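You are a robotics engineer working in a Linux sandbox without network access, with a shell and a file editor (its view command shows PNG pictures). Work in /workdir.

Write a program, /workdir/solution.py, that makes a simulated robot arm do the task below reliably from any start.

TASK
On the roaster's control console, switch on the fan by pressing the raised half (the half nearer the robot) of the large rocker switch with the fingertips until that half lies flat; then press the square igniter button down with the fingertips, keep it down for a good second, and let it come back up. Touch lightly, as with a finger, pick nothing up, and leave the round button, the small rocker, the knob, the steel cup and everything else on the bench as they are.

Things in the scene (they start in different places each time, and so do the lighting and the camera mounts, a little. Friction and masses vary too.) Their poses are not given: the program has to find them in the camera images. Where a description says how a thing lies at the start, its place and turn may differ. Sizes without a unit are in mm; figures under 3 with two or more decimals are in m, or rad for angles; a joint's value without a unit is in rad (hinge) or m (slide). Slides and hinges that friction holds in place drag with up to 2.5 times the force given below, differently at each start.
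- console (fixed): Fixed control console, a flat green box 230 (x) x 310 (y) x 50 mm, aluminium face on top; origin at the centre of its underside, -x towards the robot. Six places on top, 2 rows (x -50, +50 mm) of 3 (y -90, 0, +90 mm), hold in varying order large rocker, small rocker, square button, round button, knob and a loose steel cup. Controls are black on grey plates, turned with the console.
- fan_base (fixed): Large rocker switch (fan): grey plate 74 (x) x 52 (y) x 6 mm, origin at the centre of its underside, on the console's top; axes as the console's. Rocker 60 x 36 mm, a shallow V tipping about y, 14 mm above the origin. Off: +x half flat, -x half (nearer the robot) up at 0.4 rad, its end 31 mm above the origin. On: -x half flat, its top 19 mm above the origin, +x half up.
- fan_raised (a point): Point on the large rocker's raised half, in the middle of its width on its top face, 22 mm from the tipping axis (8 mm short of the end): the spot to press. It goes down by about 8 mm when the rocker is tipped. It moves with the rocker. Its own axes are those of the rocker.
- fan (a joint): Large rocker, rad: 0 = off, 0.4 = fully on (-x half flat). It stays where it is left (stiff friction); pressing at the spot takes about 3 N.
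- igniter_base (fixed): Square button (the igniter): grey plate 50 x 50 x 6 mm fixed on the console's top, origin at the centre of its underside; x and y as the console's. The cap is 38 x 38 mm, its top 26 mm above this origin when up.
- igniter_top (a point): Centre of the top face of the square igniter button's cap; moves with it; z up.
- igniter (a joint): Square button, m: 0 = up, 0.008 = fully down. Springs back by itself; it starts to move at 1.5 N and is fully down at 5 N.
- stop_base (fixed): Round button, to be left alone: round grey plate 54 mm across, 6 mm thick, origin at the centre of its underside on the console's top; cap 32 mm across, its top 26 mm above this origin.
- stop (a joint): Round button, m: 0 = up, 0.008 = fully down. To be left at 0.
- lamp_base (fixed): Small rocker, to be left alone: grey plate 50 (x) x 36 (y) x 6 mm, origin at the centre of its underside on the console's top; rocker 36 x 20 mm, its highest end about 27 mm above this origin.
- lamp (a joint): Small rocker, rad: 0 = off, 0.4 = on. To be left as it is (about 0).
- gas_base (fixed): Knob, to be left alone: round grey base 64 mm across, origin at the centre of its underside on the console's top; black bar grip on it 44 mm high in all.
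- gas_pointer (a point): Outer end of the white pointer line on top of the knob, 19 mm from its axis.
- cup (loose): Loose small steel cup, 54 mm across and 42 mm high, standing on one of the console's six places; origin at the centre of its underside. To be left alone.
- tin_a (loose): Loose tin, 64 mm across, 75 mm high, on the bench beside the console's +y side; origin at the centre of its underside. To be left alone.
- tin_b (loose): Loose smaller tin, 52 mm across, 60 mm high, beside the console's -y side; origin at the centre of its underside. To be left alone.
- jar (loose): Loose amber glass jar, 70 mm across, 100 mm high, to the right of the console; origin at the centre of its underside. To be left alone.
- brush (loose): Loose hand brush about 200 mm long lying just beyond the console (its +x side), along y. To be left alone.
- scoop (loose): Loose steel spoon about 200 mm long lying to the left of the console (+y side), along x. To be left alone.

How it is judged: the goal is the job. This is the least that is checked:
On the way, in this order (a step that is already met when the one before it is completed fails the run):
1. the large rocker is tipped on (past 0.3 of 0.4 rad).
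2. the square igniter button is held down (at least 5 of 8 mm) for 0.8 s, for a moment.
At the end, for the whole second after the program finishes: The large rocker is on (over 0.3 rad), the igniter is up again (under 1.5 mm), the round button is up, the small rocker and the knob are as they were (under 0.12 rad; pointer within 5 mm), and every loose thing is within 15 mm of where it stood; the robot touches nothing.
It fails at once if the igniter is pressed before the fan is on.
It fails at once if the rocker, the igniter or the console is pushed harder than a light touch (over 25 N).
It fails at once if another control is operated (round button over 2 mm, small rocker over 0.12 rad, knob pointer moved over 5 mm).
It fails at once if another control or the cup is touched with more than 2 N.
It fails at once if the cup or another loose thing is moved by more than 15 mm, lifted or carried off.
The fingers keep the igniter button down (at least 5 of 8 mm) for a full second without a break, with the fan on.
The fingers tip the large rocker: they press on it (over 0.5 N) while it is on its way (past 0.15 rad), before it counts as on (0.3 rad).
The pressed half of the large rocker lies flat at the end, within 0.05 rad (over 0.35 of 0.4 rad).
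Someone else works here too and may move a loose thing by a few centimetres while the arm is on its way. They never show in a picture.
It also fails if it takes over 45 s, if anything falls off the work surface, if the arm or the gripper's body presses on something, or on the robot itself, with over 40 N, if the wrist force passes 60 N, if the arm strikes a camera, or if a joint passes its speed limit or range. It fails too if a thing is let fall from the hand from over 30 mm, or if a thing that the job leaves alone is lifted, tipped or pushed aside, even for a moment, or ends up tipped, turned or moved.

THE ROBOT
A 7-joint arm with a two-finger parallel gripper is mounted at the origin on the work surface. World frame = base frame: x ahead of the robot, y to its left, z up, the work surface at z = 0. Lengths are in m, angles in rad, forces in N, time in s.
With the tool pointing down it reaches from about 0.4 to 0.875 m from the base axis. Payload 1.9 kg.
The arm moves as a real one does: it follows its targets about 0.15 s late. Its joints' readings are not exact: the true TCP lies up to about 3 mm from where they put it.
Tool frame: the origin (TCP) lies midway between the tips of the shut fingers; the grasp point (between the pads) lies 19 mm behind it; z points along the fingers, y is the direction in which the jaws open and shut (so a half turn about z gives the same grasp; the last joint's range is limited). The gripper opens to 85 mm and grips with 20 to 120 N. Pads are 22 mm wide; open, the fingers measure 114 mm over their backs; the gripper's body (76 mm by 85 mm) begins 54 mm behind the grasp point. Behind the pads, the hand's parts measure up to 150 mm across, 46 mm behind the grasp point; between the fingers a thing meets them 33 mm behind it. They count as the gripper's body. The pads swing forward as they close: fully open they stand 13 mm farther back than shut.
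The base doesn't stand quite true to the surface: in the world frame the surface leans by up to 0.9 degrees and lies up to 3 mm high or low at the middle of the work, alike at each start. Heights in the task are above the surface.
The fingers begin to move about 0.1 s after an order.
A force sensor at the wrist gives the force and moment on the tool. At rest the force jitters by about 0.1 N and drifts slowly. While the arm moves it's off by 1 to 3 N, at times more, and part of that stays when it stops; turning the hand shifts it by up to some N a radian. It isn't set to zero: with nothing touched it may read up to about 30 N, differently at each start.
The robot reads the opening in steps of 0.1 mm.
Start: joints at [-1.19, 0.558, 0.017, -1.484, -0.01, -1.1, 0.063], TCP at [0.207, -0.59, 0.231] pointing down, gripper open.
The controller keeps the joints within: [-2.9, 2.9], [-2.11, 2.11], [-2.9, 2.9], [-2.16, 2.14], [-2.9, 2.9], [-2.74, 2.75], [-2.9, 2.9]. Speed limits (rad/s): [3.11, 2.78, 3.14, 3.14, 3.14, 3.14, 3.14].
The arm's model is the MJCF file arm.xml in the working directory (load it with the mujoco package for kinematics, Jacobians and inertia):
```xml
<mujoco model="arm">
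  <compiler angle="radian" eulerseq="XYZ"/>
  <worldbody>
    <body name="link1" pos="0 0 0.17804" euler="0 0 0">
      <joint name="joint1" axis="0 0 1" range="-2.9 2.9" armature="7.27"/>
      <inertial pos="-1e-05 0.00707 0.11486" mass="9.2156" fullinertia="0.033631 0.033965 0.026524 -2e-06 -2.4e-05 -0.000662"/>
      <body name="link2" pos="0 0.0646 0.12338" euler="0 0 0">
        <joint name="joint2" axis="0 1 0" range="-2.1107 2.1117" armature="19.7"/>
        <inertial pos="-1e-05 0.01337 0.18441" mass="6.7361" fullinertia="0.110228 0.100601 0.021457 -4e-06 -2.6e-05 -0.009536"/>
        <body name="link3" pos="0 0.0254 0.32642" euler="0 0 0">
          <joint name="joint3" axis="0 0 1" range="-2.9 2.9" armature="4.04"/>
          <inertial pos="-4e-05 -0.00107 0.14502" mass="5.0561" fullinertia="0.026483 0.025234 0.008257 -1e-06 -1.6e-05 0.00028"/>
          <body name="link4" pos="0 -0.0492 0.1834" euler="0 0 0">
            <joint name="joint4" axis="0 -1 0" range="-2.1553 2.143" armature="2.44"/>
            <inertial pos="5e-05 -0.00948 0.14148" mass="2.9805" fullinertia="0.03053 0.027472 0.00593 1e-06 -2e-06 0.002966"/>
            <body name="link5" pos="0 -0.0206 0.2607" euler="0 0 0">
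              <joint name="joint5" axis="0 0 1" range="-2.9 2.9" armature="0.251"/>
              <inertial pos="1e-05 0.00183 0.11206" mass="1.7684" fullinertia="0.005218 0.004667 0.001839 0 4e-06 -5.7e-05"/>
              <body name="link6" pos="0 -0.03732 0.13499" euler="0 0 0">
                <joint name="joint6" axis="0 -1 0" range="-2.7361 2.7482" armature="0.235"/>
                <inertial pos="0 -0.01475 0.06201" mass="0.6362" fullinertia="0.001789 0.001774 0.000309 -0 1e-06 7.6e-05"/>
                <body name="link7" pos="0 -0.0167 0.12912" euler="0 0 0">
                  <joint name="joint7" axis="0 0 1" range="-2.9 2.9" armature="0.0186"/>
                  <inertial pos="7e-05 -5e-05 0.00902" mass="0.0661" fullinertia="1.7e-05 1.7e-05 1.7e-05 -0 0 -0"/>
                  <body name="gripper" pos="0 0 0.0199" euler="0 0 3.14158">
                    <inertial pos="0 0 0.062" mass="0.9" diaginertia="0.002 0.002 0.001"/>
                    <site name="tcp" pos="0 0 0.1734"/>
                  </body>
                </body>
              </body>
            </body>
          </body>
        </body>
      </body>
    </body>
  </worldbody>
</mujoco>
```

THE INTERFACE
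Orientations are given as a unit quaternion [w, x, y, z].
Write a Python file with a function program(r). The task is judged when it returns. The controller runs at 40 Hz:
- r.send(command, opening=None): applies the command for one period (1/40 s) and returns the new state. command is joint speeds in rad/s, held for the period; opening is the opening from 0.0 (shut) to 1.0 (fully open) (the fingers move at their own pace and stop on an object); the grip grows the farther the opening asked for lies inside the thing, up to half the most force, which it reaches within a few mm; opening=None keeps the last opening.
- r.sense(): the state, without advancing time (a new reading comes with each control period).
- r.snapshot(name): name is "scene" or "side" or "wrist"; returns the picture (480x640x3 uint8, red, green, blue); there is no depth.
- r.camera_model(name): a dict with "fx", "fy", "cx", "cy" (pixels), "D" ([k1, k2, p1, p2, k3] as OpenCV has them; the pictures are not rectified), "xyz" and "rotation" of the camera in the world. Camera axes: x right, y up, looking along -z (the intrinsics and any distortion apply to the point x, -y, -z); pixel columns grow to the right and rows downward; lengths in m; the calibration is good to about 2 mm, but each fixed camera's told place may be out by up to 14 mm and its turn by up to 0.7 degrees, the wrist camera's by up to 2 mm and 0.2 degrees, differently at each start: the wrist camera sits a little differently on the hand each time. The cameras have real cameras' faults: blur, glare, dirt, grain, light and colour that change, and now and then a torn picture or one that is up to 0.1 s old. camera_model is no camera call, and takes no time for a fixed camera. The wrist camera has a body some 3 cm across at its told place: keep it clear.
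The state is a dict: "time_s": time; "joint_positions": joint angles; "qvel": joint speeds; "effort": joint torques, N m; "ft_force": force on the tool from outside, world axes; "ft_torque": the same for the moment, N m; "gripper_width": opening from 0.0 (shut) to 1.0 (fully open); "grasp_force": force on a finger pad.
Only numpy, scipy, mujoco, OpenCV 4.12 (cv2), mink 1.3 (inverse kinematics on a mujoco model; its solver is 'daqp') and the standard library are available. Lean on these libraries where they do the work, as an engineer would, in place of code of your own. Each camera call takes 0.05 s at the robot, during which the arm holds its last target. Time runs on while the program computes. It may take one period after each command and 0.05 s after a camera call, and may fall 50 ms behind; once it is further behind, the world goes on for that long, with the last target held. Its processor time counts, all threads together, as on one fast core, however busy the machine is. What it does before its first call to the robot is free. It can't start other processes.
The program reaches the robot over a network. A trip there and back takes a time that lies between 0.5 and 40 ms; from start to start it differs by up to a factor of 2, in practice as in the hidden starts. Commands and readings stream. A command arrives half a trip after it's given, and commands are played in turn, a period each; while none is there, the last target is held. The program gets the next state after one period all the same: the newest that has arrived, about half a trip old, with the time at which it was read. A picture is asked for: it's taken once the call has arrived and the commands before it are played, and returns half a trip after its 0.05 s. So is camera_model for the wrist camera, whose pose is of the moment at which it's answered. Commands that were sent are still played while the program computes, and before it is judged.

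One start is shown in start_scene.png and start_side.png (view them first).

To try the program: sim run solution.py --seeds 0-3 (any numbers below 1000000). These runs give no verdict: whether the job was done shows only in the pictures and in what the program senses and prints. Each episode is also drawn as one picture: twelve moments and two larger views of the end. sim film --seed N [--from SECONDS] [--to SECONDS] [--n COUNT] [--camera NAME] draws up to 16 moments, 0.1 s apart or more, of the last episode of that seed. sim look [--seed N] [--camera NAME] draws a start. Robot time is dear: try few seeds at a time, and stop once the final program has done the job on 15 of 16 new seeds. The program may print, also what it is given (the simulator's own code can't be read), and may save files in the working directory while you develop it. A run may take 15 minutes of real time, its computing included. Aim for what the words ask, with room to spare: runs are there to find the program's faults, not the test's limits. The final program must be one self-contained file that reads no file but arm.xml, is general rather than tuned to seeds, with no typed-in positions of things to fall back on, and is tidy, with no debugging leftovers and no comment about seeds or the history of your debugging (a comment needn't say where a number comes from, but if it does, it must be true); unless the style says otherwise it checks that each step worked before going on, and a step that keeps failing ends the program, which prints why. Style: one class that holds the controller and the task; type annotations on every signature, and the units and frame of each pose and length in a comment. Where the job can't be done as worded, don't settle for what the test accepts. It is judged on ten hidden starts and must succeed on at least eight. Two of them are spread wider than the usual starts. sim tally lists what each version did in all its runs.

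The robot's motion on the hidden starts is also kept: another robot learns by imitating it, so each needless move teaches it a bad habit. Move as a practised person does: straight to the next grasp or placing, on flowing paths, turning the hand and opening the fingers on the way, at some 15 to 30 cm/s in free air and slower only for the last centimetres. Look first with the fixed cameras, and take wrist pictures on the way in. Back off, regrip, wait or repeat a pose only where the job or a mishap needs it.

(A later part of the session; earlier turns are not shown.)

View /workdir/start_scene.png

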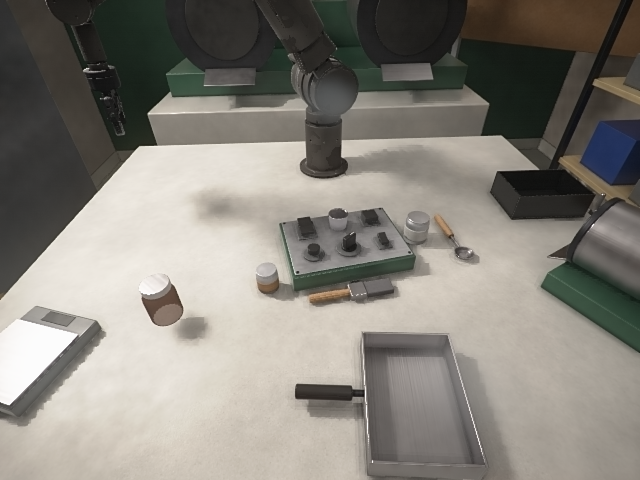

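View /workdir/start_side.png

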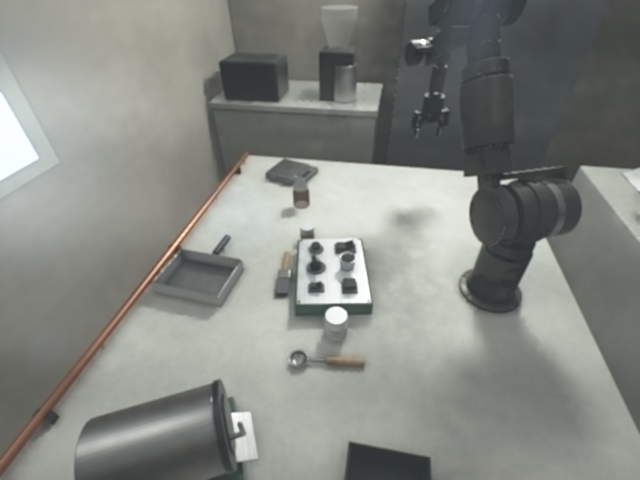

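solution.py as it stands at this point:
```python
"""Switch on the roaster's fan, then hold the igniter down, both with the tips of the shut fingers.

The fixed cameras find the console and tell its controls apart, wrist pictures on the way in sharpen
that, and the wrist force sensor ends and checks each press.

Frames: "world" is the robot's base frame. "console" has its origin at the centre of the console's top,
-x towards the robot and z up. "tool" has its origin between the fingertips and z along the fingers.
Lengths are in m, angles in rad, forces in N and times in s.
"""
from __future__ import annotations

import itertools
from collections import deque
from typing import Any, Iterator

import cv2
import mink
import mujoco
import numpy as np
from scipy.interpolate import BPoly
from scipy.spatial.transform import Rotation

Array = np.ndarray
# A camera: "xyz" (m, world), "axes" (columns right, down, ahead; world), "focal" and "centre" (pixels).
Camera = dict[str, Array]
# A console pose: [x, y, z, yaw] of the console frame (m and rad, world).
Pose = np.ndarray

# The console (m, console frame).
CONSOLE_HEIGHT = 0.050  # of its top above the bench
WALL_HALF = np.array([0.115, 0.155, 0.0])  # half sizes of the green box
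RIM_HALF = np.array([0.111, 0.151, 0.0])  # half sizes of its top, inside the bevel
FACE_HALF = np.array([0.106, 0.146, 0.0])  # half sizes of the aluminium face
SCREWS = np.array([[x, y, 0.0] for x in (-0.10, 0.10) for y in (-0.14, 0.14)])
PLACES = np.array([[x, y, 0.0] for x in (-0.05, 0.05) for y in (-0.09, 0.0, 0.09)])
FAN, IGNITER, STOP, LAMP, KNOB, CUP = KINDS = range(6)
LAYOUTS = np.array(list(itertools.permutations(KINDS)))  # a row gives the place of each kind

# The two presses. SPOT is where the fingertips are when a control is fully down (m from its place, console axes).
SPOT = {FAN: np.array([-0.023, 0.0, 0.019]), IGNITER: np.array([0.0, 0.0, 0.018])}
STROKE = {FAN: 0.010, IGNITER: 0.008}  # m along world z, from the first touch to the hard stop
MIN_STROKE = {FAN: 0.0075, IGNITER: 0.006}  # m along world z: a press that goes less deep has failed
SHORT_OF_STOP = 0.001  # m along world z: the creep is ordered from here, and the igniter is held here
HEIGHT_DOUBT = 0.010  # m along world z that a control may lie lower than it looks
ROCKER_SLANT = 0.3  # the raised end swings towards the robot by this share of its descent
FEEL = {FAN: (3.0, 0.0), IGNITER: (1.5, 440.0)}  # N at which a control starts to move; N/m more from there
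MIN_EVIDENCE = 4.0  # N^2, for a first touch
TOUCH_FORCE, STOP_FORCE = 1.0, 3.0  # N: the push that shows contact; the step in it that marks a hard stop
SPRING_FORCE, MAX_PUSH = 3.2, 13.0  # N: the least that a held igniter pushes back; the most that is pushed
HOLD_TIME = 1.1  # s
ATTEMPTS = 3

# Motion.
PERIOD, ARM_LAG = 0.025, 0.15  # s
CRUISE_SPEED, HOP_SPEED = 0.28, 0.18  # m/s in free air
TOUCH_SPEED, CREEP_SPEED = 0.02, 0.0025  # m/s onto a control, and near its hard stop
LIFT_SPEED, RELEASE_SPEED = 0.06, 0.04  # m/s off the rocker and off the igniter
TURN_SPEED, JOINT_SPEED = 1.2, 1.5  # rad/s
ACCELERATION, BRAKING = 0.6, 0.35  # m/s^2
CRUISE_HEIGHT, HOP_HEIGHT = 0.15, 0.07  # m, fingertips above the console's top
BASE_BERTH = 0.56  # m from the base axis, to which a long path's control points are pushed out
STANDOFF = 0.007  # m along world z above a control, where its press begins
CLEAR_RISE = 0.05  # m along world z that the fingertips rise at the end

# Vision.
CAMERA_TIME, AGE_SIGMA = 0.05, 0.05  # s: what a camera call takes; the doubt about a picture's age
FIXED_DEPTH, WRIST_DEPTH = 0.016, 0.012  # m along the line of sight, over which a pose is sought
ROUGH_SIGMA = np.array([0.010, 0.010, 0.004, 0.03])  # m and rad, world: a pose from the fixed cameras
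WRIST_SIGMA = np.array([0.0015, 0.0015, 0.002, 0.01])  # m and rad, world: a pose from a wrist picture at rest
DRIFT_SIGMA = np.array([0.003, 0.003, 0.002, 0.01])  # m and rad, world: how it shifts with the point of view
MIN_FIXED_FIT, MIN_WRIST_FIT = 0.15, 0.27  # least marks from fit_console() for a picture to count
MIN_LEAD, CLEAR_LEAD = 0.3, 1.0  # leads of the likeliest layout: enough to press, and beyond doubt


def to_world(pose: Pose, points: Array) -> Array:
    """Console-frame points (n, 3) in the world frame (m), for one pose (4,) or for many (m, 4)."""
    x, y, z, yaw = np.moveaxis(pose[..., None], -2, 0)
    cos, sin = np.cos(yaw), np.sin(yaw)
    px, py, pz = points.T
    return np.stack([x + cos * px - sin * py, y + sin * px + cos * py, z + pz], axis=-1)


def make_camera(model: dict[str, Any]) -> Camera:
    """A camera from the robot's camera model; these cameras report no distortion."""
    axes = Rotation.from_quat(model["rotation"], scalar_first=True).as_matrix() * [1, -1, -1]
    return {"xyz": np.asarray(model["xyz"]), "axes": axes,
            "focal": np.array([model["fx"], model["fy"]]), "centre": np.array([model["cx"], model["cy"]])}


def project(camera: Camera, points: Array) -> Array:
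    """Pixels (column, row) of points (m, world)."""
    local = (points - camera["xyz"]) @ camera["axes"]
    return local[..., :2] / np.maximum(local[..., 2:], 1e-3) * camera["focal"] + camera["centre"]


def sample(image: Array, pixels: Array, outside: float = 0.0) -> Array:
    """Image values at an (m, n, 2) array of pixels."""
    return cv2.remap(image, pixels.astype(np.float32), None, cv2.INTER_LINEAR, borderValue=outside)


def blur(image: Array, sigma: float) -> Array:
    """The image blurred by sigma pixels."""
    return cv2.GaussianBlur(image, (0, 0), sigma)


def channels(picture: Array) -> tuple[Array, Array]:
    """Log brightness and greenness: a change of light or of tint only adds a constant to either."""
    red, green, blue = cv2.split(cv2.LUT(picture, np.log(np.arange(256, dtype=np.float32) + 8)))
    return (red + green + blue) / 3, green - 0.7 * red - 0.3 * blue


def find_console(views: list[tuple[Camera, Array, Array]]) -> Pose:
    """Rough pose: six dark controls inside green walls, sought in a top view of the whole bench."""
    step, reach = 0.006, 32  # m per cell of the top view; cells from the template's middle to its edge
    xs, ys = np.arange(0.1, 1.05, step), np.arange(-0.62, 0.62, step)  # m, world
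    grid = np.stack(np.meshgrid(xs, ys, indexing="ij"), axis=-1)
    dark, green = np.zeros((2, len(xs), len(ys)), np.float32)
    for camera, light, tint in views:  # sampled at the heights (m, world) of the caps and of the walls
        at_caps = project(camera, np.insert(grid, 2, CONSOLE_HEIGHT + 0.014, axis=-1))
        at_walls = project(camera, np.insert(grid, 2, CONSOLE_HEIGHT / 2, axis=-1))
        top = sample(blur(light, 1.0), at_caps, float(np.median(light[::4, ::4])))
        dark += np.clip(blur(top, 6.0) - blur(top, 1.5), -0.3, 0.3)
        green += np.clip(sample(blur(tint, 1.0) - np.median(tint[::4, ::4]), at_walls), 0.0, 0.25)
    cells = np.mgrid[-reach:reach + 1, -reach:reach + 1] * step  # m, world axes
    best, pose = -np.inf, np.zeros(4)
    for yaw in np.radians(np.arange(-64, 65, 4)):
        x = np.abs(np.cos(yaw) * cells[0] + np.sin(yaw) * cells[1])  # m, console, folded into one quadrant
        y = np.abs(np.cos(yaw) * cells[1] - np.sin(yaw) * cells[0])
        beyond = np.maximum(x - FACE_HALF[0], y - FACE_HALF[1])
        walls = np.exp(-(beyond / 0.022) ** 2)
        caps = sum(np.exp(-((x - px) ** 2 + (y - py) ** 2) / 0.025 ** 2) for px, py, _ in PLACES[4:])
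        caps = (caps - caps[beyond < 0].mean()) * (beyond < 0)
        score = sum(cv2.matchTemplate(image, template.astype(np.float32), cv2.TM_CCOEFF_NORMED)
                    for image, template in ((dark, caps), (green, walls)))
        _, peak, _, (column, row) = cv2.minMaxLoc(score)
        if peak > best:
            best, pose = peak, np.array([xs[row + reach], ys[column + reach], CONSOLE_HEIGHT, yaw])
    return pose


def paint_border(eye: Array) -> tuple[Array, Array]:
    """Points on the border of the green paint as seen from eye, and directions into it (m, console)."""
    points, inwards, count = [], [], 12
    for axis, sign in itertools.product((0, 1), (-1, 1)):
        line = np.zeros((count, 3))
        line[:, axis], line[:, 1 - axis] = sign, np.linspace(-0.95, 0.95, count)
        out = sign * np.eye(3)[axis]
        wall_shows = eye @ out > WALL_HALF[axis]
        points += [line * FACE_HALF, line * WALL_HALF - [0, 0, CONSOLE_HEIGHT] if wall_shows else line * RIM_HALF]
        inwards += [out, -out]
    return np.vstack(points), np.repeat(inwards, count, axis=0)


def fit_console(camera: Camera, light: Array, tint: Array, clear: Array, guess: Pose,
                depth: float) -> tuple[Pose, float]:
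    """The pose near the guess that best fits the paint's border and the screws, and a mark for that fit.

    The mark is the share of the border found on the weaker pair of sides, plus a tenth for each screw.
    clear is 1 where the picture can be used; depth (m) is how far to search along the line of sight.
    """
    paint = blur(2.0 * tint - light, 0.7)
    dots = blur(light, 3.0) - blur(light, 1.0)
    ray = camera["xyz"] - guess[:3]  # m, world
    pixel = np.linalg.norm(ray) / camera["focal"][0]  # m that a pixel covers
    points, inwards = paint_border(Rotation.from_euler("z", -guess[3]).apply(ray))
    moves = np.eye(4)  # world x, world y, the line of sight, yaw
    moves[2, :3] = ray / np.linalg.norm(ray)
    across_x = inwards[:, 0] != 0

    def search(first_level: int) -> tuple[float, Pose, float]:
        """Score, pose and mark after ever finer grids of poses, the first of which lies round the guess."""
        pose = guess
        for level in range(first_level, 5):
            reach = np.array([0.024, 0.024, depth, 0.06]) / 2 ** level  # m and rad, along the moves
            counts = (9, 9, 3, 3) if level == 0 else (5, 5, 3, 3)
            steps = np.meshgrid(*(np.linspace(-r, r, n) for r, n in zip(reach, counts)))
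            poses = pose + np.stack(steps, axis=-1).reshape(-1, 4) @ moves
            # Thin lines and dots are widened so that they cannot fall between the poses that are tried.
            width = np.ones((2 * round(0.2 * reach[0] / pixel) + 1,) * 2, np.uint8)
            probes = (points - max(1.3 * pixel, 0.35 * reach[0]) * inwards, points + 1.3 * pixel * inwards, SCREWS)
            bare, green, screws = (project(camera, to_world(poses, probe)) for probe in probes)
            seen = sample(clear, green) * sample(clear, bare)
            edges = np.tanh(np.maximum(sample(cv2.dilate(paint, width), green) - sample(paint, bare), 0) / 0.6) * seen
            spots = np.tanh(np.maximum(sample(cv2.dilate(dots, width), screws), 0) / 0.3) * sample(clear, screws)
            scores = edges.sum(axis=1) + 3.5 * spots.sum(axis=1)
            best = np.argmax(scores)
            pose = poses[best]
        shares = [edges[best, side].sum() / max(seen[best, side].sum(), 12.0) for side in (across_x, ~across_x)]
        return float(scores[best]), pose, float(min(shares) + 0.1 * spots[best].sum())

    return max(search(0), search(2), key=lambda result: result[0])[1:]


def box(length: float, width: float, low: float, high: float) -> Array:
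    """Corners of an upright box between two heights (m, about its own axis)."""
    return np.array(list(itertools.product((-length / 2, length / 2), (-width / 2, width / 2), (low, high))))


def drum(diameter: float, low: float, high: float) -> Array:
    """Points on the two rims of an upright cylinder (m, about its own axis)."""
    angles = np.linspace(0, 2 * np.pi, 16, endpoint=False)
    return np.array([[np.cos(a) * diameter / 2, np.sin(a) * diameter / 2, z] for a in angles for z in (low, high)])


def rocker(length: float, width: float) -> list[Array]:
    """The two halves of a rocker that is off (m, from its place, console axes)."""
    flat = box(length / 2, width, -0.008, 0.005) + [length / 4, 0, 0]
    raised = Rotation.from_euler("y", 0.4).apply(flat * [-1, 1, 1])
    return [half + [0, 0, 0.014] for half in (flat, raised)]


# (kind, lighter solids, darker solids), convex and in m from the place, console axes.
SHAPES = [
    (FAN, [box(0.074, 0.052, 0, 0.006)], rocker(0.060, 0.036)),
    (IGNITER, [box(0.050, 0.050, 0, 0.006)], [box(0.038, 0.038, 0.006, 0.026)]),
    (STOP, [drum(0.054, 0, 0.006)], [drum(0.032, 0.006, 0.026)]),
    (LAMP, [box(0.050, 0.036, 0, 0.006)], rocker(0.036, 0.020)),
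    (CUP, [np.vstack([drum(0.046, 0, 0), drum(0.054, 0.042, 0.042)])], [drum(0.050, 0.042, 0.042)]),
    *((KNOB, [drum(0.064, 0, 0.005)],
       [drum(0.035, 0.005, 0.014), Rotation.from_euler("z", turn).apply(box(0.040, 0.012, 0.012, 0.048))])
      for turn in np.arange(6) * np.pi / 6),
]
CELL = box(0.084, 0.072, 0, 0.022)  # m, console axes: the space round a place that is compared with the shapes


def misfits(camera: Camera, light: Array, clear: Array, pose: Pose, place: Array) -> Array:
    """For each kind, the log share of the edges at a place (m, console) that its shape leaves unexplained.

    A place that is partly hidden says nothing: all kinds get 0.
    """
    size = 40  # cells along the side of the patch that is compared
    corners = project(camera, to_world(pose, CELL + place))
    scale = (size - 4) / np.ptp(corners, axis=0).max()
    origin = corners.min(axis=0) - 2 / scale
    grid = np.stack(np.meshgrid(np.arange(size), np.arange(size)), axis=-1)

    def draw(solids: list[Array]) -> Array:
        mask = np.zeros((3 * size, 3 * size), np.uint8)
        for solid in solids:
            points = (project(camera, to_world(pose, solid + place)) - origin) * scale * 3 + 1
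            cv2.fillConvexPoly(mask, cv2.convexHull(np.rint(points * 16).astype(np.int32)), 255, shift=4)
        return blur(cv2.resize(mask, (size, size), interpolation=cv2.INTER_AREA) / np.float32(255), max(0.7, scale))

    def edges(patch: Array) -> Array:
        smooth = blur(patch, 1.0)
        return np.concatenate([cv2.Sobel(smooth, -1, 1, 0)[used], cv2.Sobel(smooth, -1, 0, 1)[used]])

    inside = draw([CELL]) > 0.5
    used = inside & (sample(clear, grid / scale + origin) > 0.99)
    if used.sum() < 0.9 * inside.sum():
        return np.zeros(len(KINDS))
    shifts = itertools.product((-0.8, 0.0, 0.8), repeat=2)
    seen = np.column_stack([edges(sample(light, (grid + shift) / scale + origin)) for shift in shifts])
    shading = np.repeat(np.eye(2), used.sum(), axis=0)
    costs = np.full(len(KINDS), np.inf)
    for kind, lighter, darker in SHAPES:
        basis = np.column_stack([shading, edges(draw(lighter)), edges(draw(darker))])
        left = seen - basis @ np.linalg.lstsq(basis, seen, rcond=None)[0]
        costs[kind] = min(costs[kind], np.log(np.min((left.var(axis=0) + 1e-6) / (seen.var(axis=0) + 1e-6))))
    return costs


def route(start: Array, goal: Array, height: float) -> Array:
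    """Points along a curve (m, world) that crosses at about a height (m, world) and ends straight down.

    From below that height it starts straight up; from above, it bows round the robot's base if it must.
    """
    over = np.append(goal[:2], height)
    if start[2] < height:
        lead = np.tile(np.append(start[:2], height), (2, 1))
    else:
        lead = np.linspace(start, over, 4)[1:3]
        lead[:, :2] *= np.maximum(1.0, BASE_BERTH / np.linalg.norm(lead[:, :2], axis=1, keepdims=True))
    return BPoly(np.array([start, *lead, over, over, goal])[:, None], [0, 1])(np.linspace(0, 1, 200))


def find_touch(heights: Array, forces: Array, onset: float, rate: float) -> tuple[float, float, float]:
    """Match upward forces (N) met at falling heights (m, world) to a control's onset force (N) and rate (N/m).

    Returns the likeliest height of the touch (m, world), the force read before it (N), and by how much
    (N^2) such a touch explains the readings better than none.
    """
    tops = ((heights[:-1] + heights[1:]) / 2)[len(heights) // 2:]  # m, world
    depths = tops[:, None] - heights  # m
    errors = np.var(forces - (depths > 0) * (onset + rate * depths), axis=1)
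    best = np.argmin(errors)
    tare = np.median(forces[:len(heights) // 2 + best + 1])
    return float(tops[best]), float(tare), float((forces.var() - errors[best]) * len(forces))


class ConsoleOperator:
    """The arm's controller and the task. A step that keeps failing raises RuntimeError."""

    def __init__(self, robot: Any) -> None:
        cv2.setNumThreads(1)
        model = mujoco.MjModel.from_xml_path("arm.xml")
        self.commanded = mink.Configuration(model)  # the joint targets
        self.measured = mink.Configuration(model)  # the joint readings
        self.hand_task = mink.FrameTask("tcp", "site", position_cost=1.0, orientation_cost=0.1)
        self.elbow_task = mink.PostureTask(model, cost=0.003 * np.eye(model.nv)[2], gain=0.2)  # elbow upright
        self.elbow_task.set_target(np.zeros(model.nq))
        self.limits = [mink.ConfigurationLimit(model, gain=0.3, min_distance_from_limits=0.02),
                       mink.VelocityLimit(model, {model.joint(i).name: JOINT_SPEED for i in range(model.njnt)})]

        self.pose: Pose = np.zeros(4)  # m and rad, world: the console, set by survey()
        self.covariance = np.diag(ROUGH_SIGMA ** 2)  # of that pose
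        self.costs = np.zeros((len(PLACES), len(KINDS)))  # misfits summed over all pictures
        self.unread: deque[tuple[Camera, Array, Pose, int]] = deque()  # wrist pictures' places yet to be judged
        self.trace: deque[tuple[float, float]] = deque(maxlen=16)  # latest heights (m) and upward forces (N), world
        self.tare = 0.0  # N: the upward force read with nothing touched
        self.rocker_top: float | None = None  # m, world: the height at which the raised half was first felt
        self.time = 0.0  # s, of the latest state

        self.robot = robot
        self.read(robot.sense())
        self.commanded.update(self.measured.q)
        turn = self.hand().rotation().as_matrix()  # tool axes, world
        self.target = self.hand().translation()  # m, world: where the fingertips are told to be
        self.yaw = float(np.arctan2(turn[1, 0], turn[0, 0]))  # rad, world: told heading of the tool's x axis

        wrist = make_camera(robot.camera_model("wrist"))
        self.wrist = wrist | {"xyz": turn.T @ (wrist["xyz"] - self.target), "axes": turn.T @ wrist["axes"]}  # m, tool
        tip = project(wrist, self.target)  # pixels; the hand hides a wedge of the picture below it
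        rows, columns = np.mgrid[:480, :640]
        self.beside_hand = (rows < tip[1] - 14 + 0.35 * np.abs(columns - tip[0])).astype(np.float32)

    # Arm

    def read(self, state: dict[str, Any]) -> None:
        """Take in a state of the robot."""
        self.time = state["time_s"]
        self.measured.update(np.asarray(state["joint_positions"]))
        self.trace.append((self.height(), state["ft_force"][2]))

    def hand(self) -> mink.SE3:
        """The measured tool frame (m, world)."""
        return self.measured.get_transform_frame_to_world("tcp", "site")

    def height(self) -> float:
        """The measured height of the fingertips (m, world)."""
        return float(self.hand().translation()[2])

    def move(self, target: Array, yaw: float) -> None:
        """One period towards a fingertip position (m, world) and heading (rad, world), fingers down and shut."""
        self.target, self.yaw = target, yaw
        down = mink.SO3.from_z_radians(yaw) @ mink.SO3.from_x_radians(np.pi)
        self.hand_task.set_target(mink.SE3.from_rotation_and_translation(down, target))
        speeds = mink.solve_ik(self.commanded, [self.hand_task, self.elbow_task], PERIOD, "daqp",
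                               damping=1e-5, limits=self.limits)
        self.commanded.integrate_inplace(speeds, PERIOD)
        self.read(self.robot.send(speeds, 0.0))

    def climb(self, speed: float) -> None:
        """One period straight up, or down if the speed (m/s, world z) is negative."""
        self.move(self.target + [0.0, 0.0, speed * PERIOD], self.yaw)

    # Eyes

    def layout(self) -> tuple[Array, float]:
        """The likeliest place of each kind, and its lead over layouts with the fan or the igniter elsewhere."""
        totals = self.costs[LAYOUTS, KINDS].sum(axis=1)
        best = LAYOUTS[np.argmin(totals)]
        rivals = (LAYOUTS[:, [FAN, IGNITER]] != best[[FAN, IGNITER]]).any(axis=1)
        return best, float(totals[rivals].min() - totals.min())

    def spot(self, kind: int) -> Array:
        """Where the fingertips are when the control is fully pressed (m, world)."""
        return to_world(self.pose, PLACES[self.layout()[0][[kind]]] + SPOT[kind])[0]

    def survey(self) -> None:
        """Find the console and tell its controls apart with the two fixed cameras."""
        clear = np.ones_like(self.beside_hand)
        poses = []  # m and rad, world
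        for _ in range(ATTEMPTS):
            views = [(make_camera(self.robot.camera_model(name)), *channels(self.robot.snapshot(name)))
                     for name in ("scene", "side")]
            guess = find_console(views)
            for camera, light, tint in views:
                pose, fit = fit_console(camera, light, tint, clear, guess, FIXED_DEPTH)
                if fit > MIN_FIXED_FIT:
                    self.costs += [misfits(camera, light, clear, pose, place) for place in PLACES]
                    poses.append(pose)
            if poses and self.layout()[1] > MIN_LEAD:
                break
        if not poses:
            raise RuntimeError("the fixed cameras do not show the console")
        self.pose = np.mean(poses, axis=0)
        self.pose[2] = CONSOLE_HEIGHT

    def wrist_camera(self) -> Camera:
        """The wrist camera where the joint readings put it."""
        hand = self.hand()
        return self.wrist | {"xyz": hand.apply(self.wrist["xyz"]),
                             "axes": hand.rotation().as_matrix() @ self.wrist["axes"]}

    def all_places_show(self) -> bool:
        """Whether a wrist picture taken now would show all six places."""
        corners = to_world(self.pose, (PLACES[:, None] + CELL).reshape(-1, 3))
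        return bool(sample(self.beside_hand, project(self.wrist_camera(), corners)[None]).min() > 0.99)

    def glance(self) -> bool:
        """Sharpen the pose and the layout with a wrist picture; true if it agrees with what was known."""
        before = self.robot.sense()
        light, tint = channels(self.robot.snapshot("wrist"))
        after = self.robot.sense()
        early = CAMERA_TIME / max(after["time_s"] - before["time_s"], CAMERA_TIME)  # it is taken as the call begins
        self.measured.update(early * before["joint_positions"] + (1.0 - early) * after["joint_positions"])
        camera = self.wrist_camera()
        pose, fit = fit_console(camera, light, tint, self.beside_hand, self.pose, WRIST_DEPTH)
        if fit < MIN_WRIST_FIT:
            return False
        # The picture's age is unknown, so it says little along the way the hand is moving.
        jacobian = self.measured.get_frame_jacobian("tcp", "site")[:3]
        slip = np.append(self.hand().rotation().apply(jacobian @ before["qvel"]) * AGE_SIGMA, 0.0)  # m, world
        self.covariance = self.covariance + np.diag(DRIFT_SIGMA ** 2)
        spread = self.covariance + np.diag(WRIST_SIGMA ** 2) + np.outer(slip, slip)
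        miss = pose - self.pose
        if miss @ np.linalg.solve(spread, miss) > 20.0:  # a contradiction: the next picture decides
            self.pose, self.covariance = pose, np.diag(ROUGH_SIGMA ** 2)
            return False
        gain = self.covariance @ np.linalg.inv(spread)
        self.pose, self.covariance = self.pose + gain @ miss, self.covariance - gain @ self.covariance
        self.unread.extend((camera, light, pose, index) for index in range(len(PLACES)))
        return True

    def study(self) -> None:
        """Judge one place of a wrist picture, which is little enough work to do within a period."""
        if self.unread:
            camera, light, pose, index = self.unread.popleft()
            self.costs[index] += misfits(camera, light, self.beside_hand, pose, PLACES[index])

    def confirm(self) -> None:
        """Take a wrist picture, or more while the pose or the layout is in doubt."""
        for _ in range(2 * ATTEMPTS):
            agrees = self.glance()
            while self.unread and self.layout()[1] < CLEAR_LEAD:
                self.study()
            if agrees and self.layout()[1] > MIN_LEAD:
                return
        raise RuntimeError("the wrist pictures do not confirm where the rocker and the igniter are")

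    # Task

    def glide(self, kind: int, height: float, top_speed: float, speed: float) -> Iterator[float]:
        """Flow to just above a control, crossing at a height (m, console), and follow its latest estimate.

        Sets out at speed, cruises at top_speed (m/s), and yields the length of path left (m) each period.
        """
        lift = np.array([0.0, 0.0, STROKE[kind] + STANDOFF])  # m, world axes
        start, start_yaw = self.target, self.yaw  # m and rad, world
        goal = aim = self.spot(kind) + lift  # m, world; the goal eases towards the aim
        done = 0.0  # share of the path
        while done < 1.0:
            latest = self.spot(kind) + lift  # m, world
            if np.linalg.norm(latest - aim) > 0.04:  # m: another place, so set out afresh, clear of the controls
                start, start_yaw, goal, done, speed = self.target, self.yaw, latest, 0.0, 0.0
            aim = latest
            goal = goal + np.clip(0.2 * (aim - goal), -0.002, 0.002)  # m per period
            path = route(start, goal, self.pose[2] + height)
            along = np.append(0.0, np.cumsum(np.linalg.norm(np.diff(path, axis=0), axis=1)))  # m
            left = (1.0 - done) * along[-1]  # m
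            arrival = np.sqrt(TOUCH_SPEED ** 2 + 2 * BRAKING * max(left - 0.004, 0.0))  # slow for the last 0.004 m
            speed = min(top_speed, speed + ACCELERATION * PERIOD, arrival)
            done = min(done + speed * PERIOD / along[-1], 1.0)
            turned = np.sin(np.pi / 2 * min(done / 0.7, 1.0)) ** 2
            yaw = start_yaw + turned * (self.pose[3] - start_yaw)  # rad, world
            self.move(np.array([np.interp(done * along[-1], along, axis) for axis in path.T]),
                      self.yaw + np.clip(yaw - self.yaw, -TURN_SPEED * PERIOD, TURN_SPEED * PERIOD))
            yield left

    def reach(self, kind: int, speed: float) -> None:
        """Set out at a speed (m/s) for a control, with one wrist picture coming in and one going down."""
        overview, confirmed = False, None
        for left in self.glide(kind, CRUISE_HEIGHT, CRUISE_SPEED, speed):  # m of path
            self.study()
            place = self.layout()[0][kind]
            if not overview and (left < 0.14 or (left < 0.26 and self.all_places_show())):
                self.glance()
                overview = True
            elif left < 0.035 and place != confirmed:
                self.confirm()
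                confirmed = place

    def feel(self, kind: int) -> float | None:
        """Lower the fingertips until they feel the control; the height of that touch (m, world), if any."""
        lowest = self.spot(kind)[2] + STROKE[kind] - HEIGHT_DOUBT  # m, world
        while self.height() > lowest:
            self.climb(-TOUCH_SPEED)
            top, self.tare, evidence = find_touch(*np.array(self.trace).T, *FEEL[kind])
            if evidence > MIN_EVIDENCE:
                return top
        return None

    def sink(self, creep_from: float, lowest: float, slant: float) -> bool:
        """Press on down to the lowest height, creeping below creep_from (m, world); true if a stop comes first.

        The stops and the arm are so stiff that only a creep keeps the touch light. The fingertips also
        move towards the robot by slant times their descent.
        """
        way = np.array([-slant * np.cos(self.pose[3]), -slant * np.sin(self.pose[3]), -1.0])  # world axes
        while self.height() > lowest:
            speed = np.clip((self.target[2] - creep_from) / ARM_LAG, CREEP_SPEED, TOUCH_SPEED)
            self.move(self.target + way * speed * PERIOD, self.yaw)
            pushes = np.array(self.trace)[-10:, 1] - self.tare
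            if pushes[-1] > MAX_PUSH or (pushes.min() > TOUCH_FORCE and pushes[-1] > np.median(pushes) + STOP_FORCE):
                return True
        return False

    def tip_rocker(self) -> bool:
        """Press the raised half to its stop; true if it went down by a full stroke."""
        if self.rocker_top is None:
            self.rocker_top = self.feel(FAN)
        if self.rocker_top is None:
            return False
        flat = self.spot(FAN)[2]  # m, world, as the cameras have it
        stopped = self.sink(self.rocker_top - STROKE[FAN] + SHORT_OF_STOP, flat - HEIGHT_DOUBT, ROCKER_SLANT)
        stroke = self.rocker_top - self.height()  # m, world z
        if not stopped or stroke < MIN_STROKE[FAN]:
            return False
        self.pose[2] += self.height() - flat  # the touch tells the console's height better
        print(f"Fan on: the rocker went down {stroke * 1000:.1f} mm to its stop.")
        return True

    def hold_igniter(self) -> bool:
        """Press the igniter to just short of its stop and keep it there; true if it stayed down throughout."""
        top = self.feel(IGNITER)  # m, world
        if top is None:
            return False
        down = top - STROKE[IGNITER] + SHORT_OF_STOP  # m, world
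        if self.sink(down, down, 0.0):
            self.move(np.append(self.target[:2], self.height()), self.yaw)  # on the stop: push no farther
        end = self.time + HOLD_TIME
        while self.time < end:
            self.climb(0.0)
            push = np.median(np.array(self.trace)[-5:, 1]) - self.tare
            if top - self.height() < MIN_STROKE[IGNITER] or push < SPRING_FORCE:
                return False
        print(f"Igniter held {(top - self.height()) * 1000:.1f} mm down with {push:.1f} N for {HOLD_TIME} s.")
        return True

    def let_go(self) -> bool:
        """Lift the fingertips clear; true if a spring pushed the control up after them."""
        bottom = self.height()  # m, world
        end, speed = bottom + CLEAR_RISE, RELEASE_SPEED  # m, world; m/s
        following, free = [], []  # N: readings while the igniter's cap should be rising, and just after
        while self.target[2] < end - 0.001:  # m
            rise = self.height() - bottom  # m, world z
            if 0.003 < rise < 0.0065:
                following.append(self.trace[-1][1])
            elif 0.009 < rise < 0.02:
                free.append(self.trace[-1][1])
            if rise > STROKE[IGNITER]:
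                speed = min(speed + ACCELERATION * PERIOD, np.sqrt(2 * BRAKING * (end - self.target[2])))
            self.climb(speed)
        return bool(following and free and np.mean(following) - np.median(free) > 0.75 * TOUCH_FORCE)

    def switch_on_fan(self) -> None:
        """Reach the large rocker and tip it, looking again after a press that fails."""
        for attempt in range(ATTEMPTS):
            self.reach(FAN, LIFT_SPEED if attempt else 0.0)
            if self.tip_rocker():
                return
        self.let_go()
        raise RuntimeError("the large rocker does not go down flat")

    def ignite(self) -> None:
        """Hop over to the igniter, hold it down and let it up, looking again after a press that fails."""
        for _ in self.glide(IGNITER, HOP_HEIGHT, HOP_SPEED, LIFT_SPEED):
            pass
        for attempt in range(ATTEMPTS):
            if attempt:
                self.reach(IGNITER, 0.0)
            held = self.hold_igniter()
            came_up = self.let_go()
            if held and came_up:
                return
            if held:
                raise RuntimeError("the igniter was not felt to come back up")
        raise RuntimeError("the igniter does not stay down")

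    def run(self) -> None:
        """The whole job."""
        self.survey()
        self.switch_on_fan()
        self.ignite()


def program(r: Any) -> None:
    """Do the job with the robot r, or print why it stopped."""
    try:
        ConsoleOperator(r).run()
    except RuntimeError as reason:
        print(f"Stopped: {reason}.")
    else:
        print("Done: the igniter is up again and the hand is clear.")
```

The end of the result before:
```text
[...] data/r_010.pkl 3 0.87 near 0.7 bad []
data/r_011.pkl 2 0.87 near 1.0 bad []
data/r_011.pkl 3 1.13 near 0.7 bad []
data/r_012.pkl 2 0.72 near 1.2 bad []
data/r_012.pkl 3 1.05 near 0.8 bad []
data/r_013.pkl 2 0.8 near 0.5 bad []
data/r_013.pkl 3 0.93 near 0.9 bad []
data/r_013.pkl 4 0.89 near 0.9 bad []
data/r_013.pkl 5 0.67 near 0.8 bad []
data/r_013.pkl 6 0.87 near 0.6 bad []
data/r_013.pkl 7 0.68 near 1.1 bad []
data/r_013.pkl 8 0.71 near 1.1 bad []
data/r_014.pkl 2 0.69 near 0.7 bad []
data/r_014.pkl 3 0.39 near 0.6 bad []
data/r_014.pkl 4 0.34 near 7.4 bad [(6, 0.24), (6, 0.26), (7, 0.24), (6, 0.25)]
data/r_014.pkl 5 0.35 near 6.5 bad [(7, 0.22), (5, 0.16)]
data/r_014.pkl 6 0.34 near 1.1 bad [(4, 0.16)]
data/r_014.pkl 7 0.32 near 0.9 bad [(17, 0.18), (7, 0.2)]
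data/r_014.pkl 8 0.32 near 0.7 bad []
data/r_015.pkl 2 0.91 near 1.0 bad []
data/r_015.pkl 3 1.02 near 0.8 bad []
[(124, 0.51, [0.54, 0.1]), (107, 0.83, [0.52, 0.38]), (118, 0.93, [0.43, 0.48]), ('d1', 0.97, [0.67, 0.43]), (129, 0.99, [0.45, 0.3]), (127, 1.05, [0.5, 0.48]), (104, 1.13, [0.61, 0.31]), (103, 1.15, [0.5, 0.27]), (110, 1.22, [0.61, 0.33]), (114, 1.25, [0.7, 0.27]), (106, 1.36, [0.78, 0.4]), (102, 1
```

```bash
cd /workdir; python - <<'E'
s=open('solution.py').read()
def rep(a,b):
    global s
    assert s.count(a)==1,(a,s.count(a)); s=s.replace(a,b)
rep("        self.costs = np.zeros((len","        self.sighted = False  # whether a wrist picture backs that pose and no later one contradicts it\n        self.costs = np.zeros((len")
rep('''        if miss @ np.linalg.solve(spread, miss) > 20.0:  # a contradiction: the next picture decides
''','''        self.sighted = bool(miss @ np.linalg.solve(spread, miss) < 20.0)
        if not self.sighted:  # a contradiction: the next picture decides
''')
rep('''        raise RuntimeError("the wrist pictures do not confirm where the rocker and the igniter are")
''','''        if not self.sighted or self.layout()[1] <= MIN_LEAD:
            raise RuntimeError("the wrist pictures do not confirm where the rocker and the igniter are")
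''')
rep('''or more while the pose or the layout is in doubt."""''','''or more while in doubt; if none is readable, an earlier one has to do."""''')
open('solution.py','w').write(s)
E
sim run solution.py --seeds 5005,5007 | grep -v drawn; sim run solution.py --seeds 6000-6003 | grep -v drawn
```

```text
seed 5005: ran (12.51 s, 0.15 s of it while the program computed)
  peaks (forces smoothed over 0.04 s; joint_speed as a share of its limit): {'wrist_N': 15.24, 'joint_speed': 0.21}
  printed:
    Fan on: the rocker went down 11.1 mm to its stop.
    Igniter held 7.4 mm down with 4.6 N for 1.1 s.
    Done: the igniter is up again and the hand is clear.
seed 5007: ran (12.52 s, 0.13 s of it while the program computed)
  peaks (forces smoothed over 0.04 s; joint_speed as a share of its limit): {'wrist_N': 13.35, 'joint_speed': 0.17}
  printed:
    Fan on: the rocker went down 10.7 mm to its stop.
    Igniter held 7.4 mm down with 4.6 N for 1.1 s.
    Done: the igniter is up again and the hand is clear.
2 run
seed 6000: ran (12.72 s, 0.1 s of it while the program computed)
  peaks (forces smoothed over 0.04 s; joint_speed as a share of its limit): {'wrist_N': 10.02, 'joint_speed': 0.2}
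  printed:
    Fan on: the rocker went down 10.4 mm to its stop.
    Igniter held 7.5 mm down with 4.5 N for 1.1 s.
    Done: the igniter is up again and the hand is clear.
seed 6001: ran (12.21 s, 0.12 s of it while the program computed)
  peaks (forces smoothed over 0.04 s; joint_speed as a share of its limit): {'wrist_N': 13.07, 'joint_speed': 0.19}
  printed:
    Fan on: the rocker went down 10.1 mm to its stop.
    Igniter held 7.4 mm down with 4.5 N for 1.1 s.
    Done: the igniter is up again and the hand is clear.
seed 6002: ran (12.38 s, 0.17 s of it while the program computed)
  peaks (forces smoothed over 0.04 s; joint_speed as a share of its limit): {'wrist_N': 8.56, 'joint_speed': 0.2}
  printed:
    Fan on: the rocker went down 10.3 mm to its stop.
    Igniter held 7.4 mm down with 4.5 N for 1.1 s.
    Done: the igniter is up again and the hand is clear.
seed 6003: ran (12.32 s, 0.11 s of it while the program computed)
  peaks (forces smoothed over 0.04 s; joint_speed as a share of its limit): {'wrist_N': 13.36, 'joint_speed': 0.21}
  printed:
    Fan on: the rocker went down 10.9 mm to its stop.
    Igniter held 7.5 mm down with 4.3 N for 1.1 s.
    Done: the igniter is up again and the hand is clear.
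4 run
```

```bash
cd /workdir; sim run solution.py --seeds 6004-6009 | grep -v -e drawn -e printed
```

```text
seed 6004: ran (11.42 s, 0.12 s of it while the program computed)
  peaks (forces smoothed over 0.04 s; joint_speed as a share of its limit): {'wrist_N': 7.33, 'joint_speed': 0.19}
    Fan on: the rocker went down 10.0 mm to its stop.
    Igniter held 7.4 mm down with 4.7 N for 1.1 s.
    Done: the igniter is up again and the hand is clear.
seed 6005: ran (11.11 s, 0.12 s of it while the program computed)
  peaks (forces smoothed over 0.04 s; joint_speed as a share of its limit): {'wrist_N': 11.87, 'joint_speed': 0.21}
    Fan on: the rocker went down 9.8 mm to its stop.
    Igniter held 7.9 mm down with 4.9 N for 1.1 s.
    Done: the igniter is up again and the hand is clear.
seed 6006: ran (13.12 s, 0.12 s of it while the program computed)
  peaks (forces smoothed over 0.04 s; joint_speed as a share of its limit): {'wrist_N': 9.47, 'joint_speed': 0.19}
    Fan on: the rocker went down 11.0 mm to its stop.
    Igniter held 7.5 mm down with 4.8 N for 1.1 s.
    Done: the igniter is up again and the hand is clear.
seed 6007: ran (12.24 s, 0.12 s of it while the program computed)
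  peaks (forces smoothed over 0.04 s; joint_speed as a share of its limit): {'wrist_N': 10.19, 'joint_speed': 0.18}
    Fan on: the rocker went down 10.2 mm to its stop.
    Igniter held 7.5 mm down with 4.5 N for 1.1 s.
    Done: the igniter is up again and the hand is clear.
seed 6008: ran (11.9 s, 0.09 s of it while the program computed)
  peaks (forces smoothed over 0.04 s; joint_speed as a share of its limit): {'wrist_N': 12.31, 'joint_speed': 0.2}
    Fan on: the rocker went down 10.2 mm to its stop.
    Igniter held 7.9 mm down with 5.7 N for 1.1 s.
    Done: the igniter is up again and the hand is clear.
seed 6009: ran (11.92 s, 0.12 s of it while the program computed)
  peaks (forces smoothed over 0.04 s; joint_speed as a share of its limit): {'wrist_N': 12.94, 'joint_speed': 0.2}
    Fan on: the rocker went down 9.7 mm to its stop.
    Igniter held 7.4 mm down with 4.6 N for 1.1 s.
    Done: the igniter is up again and the hand is clear.
6 run
```

```bash
cd /workdir; sim run solution.py --seeds 6010-6015 | grep -v -e drawn -e printed; sim tally solution.py; python -c "
import cv2,numpy as np,glob
T=[]
for s in range(6000,6016):
    im=cv2.imread(glob.glob(f'pics/film_*_{s}.png')[0])[675:,:600]; cv2.putText(im,str(s),(80,20),0,.7,(0,0,255),2); T.append(im[:380,50:550])
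cv2.imwrite('/tmp/e.png',np.vstack([np.hstack(T[k:k+4]) for k in range(0,16,4)]))"
```

View /tmp/e.png

```text
seed 6010: ran (11.69 s, 0.16 s of it while the program computed)
  peaks (forces smoothed over 0.04 s; joint_speed as a share of its limit): {'wrist_N': 9.58, 'joint_speed': 0.19}
    Fan on: the rocker went down 10.1 mm to its stop.
    Igniter held 7.4 mm down with 4.4 N for 1.1 s.
    Done: the igniter is up again and the hand is clear.
seed 6011: ran (12.9 s, 0.13 s of it while the program computed)
  peaks (forces smoothed over 0.04 s; joint_speed as a share of its limit): {'wrist_N': 8.32, 'joint_speed': 0.2}
    Fan on: the rocker went down 10.7 mm to its stop.
    Igniter held 7.8 mm down with 4.7 N for 1.1 s.
    Done: the igniter is up again and the hand is clear.
seed 6012: ran (11.52 s, 0.12 s of it while the program computed)
  peaks (forces smoothed over 0.04 s; joint_speed as a share of its limit): {'wrist_N': 10.95, 'joint_speed': 0.2}
    Fan on: the rocker went down 10.1 mm to its stop.
    Igniter held 7.6 mm down with 4.8 N for 1.1 s.
    Done: the igniter is up again and the hand is clear.
seed 6013: ran (13.07 s, 0.14 s of it while the program computed)
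  peaks (forces smoothed over 0.04 s; joint_speed as a share of its limit): {'wrist_N': 12.86, 'joint_speed': 0.19}
    Fan on: the rocker went down 9.7 mm to its stop.
    Igniter held 7.5 mm down with 4.4 N for 1.1 s.
    Done: the igniter is up again and the hand is clear.
seed 6014: ran (12.19 s, 0.1 s of it while the program computed)
  peaks (forces smoothed over 0.04 s; joint_speed as a share of its limit): {'wrist_N': 12.87, 'joint_speed': 0.17}
    Fan on: the rocker went down 10.1 mm to its stop.
    Igniter held 7.4 mm down with 4.8 N for 1.1 s.
    Done: the igniter is up again and the hand is clear.
seed 6015: ran (12.67 s, 0.11 s of it while the program computed)
  peaks (forces smoothed over 0.04 s; joint_speed as a share of its limit): {'wrist_N': 12.64, 'joint_speed': 0.2}
    Fan on: the rocker went down 11.0 mm to its stop.
    Igniter held 7.6 mm down with 4.8 N for 1.1 s.
    Done: the igniter is up again and the hand is clear.
6 run
version 1, probe0.py: 1 runs, on seeds 1; peak wrist force 0 N, highest fall 0 mm, largest shift of a thing to be left alone 0 mm
version 2, probe1.py: 4 runs, on seeds 0-3; peak wrist force 1 N, highest fall 0 mm, largest shift of a thing to be left alone 0 mm
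version 3, dev.py: 1 runs, on seeds 2; peak wrist force 56 N, highest fall 0 mm, largest shift of a thing to be left alone 0 mm
version 4, dev.py: 3 runs, on seeds 1-3; peak wrist force 14 N, highest fall 0 mm, largest shift of a thing to be left alone 0 mm
version 5, dev.py: 4 runs, on seeds 112,114,127-128; peak wrist force 13 N, highest fall 0 mm, largest shift of a thing to be left alone 0 mm
version 6, dev.py: 1 runs, on seeds 116; peak wrist force 10 N, highest fall 0 mm, largest shift of a thing to be left alone 0 mm
version 7, fault.py: 1 runs, on seeds 104; peak wrist force 16 N, highest fall 0 mm, largest shift of a thing to be left alone 0 mm
version 8, solution.py: 10 runs, on seeds 5000-5009; peak wrist force 16 N, highest fall 0 mm, largest shift of a thing to be left alone 0 mm
version 9, dev.py: 2 runs, on seeds 5005,5007; peak wrist force 16 N, highest fall 0 mm, largest shift of a thing to be left alone 0 mm
version 10, solution.py as it stands: 18 runs, on seeds 5005,5007,6000-6015; peak wrist force 15 N, highest fall 0 mm, largest shift of a thing to be left alone 0 mm
```

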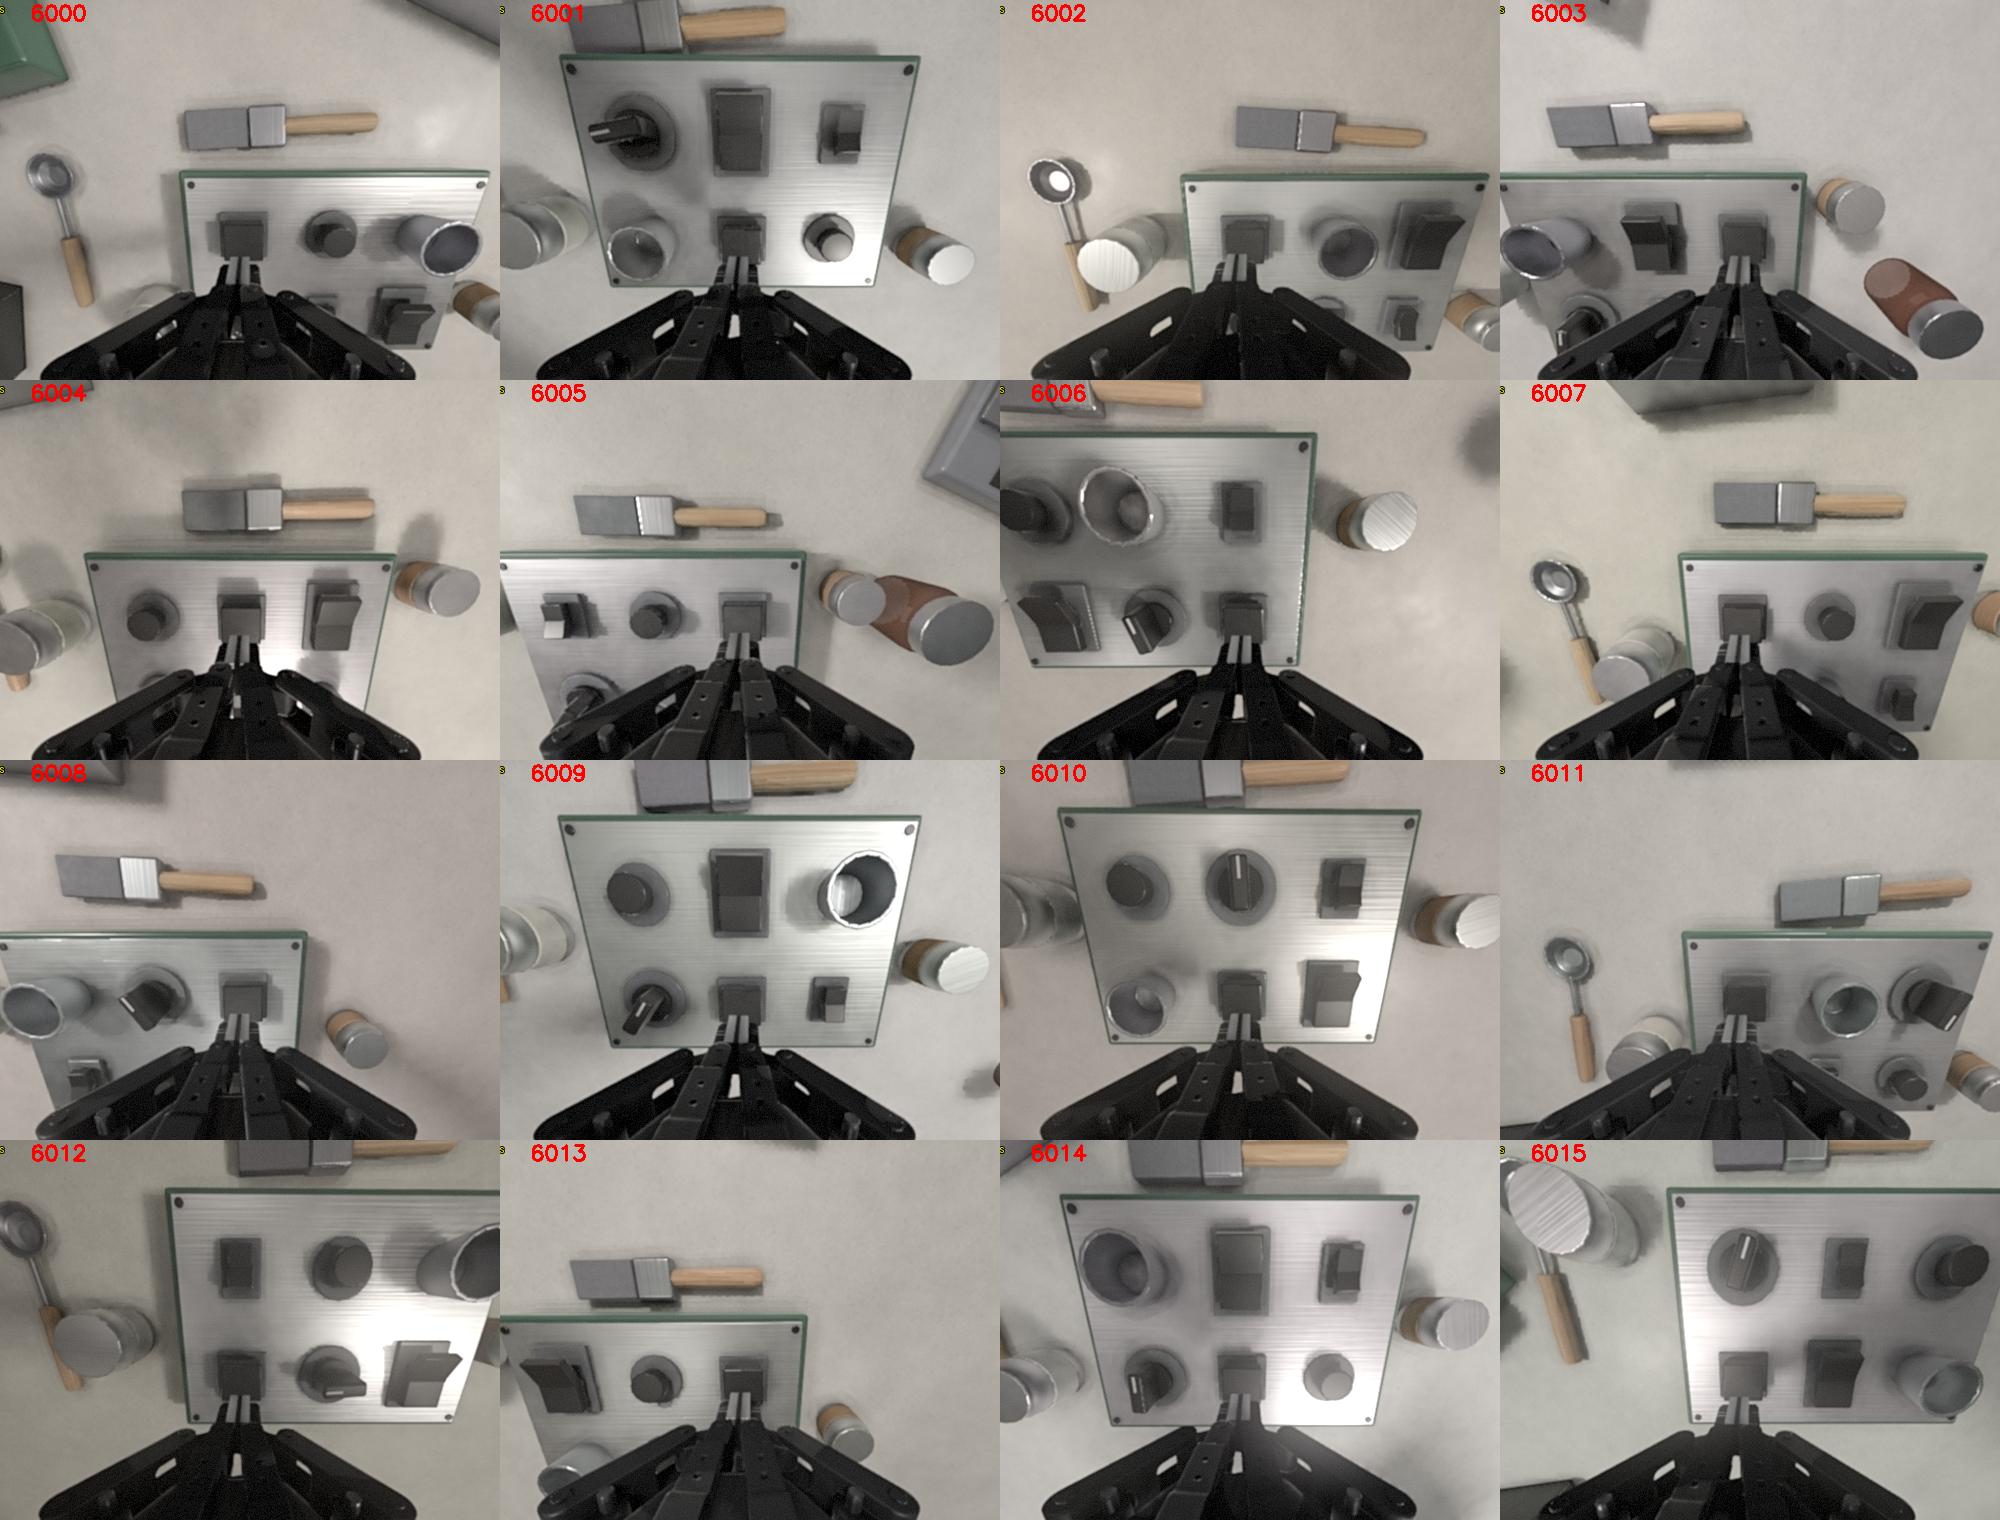

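```bash
cd /workdir; mkdir -p /tmp/devfiles; mv probe*.py geo.py vis.py common.py t[0-9]*.py an.py mkdev.py dev.py fault.py data looks /tmp/devfiles/; rm -rf __pycache__; ls; grep -n -i -e seed -e debug -e pickle -e "open(" solution.py; grep -c "^class " solution.py; sim tally | tail -1
```

```text
arm.xml
pics
solution.py
start_scene.png
start_side.png
1
version 10, solution.py as it stands: 18 runs, on seeds 5005,5007,6000-6015; peak wrist force 15 N, highest fall 0 mm, largest shift of a thing to be left alone 0 mm
```

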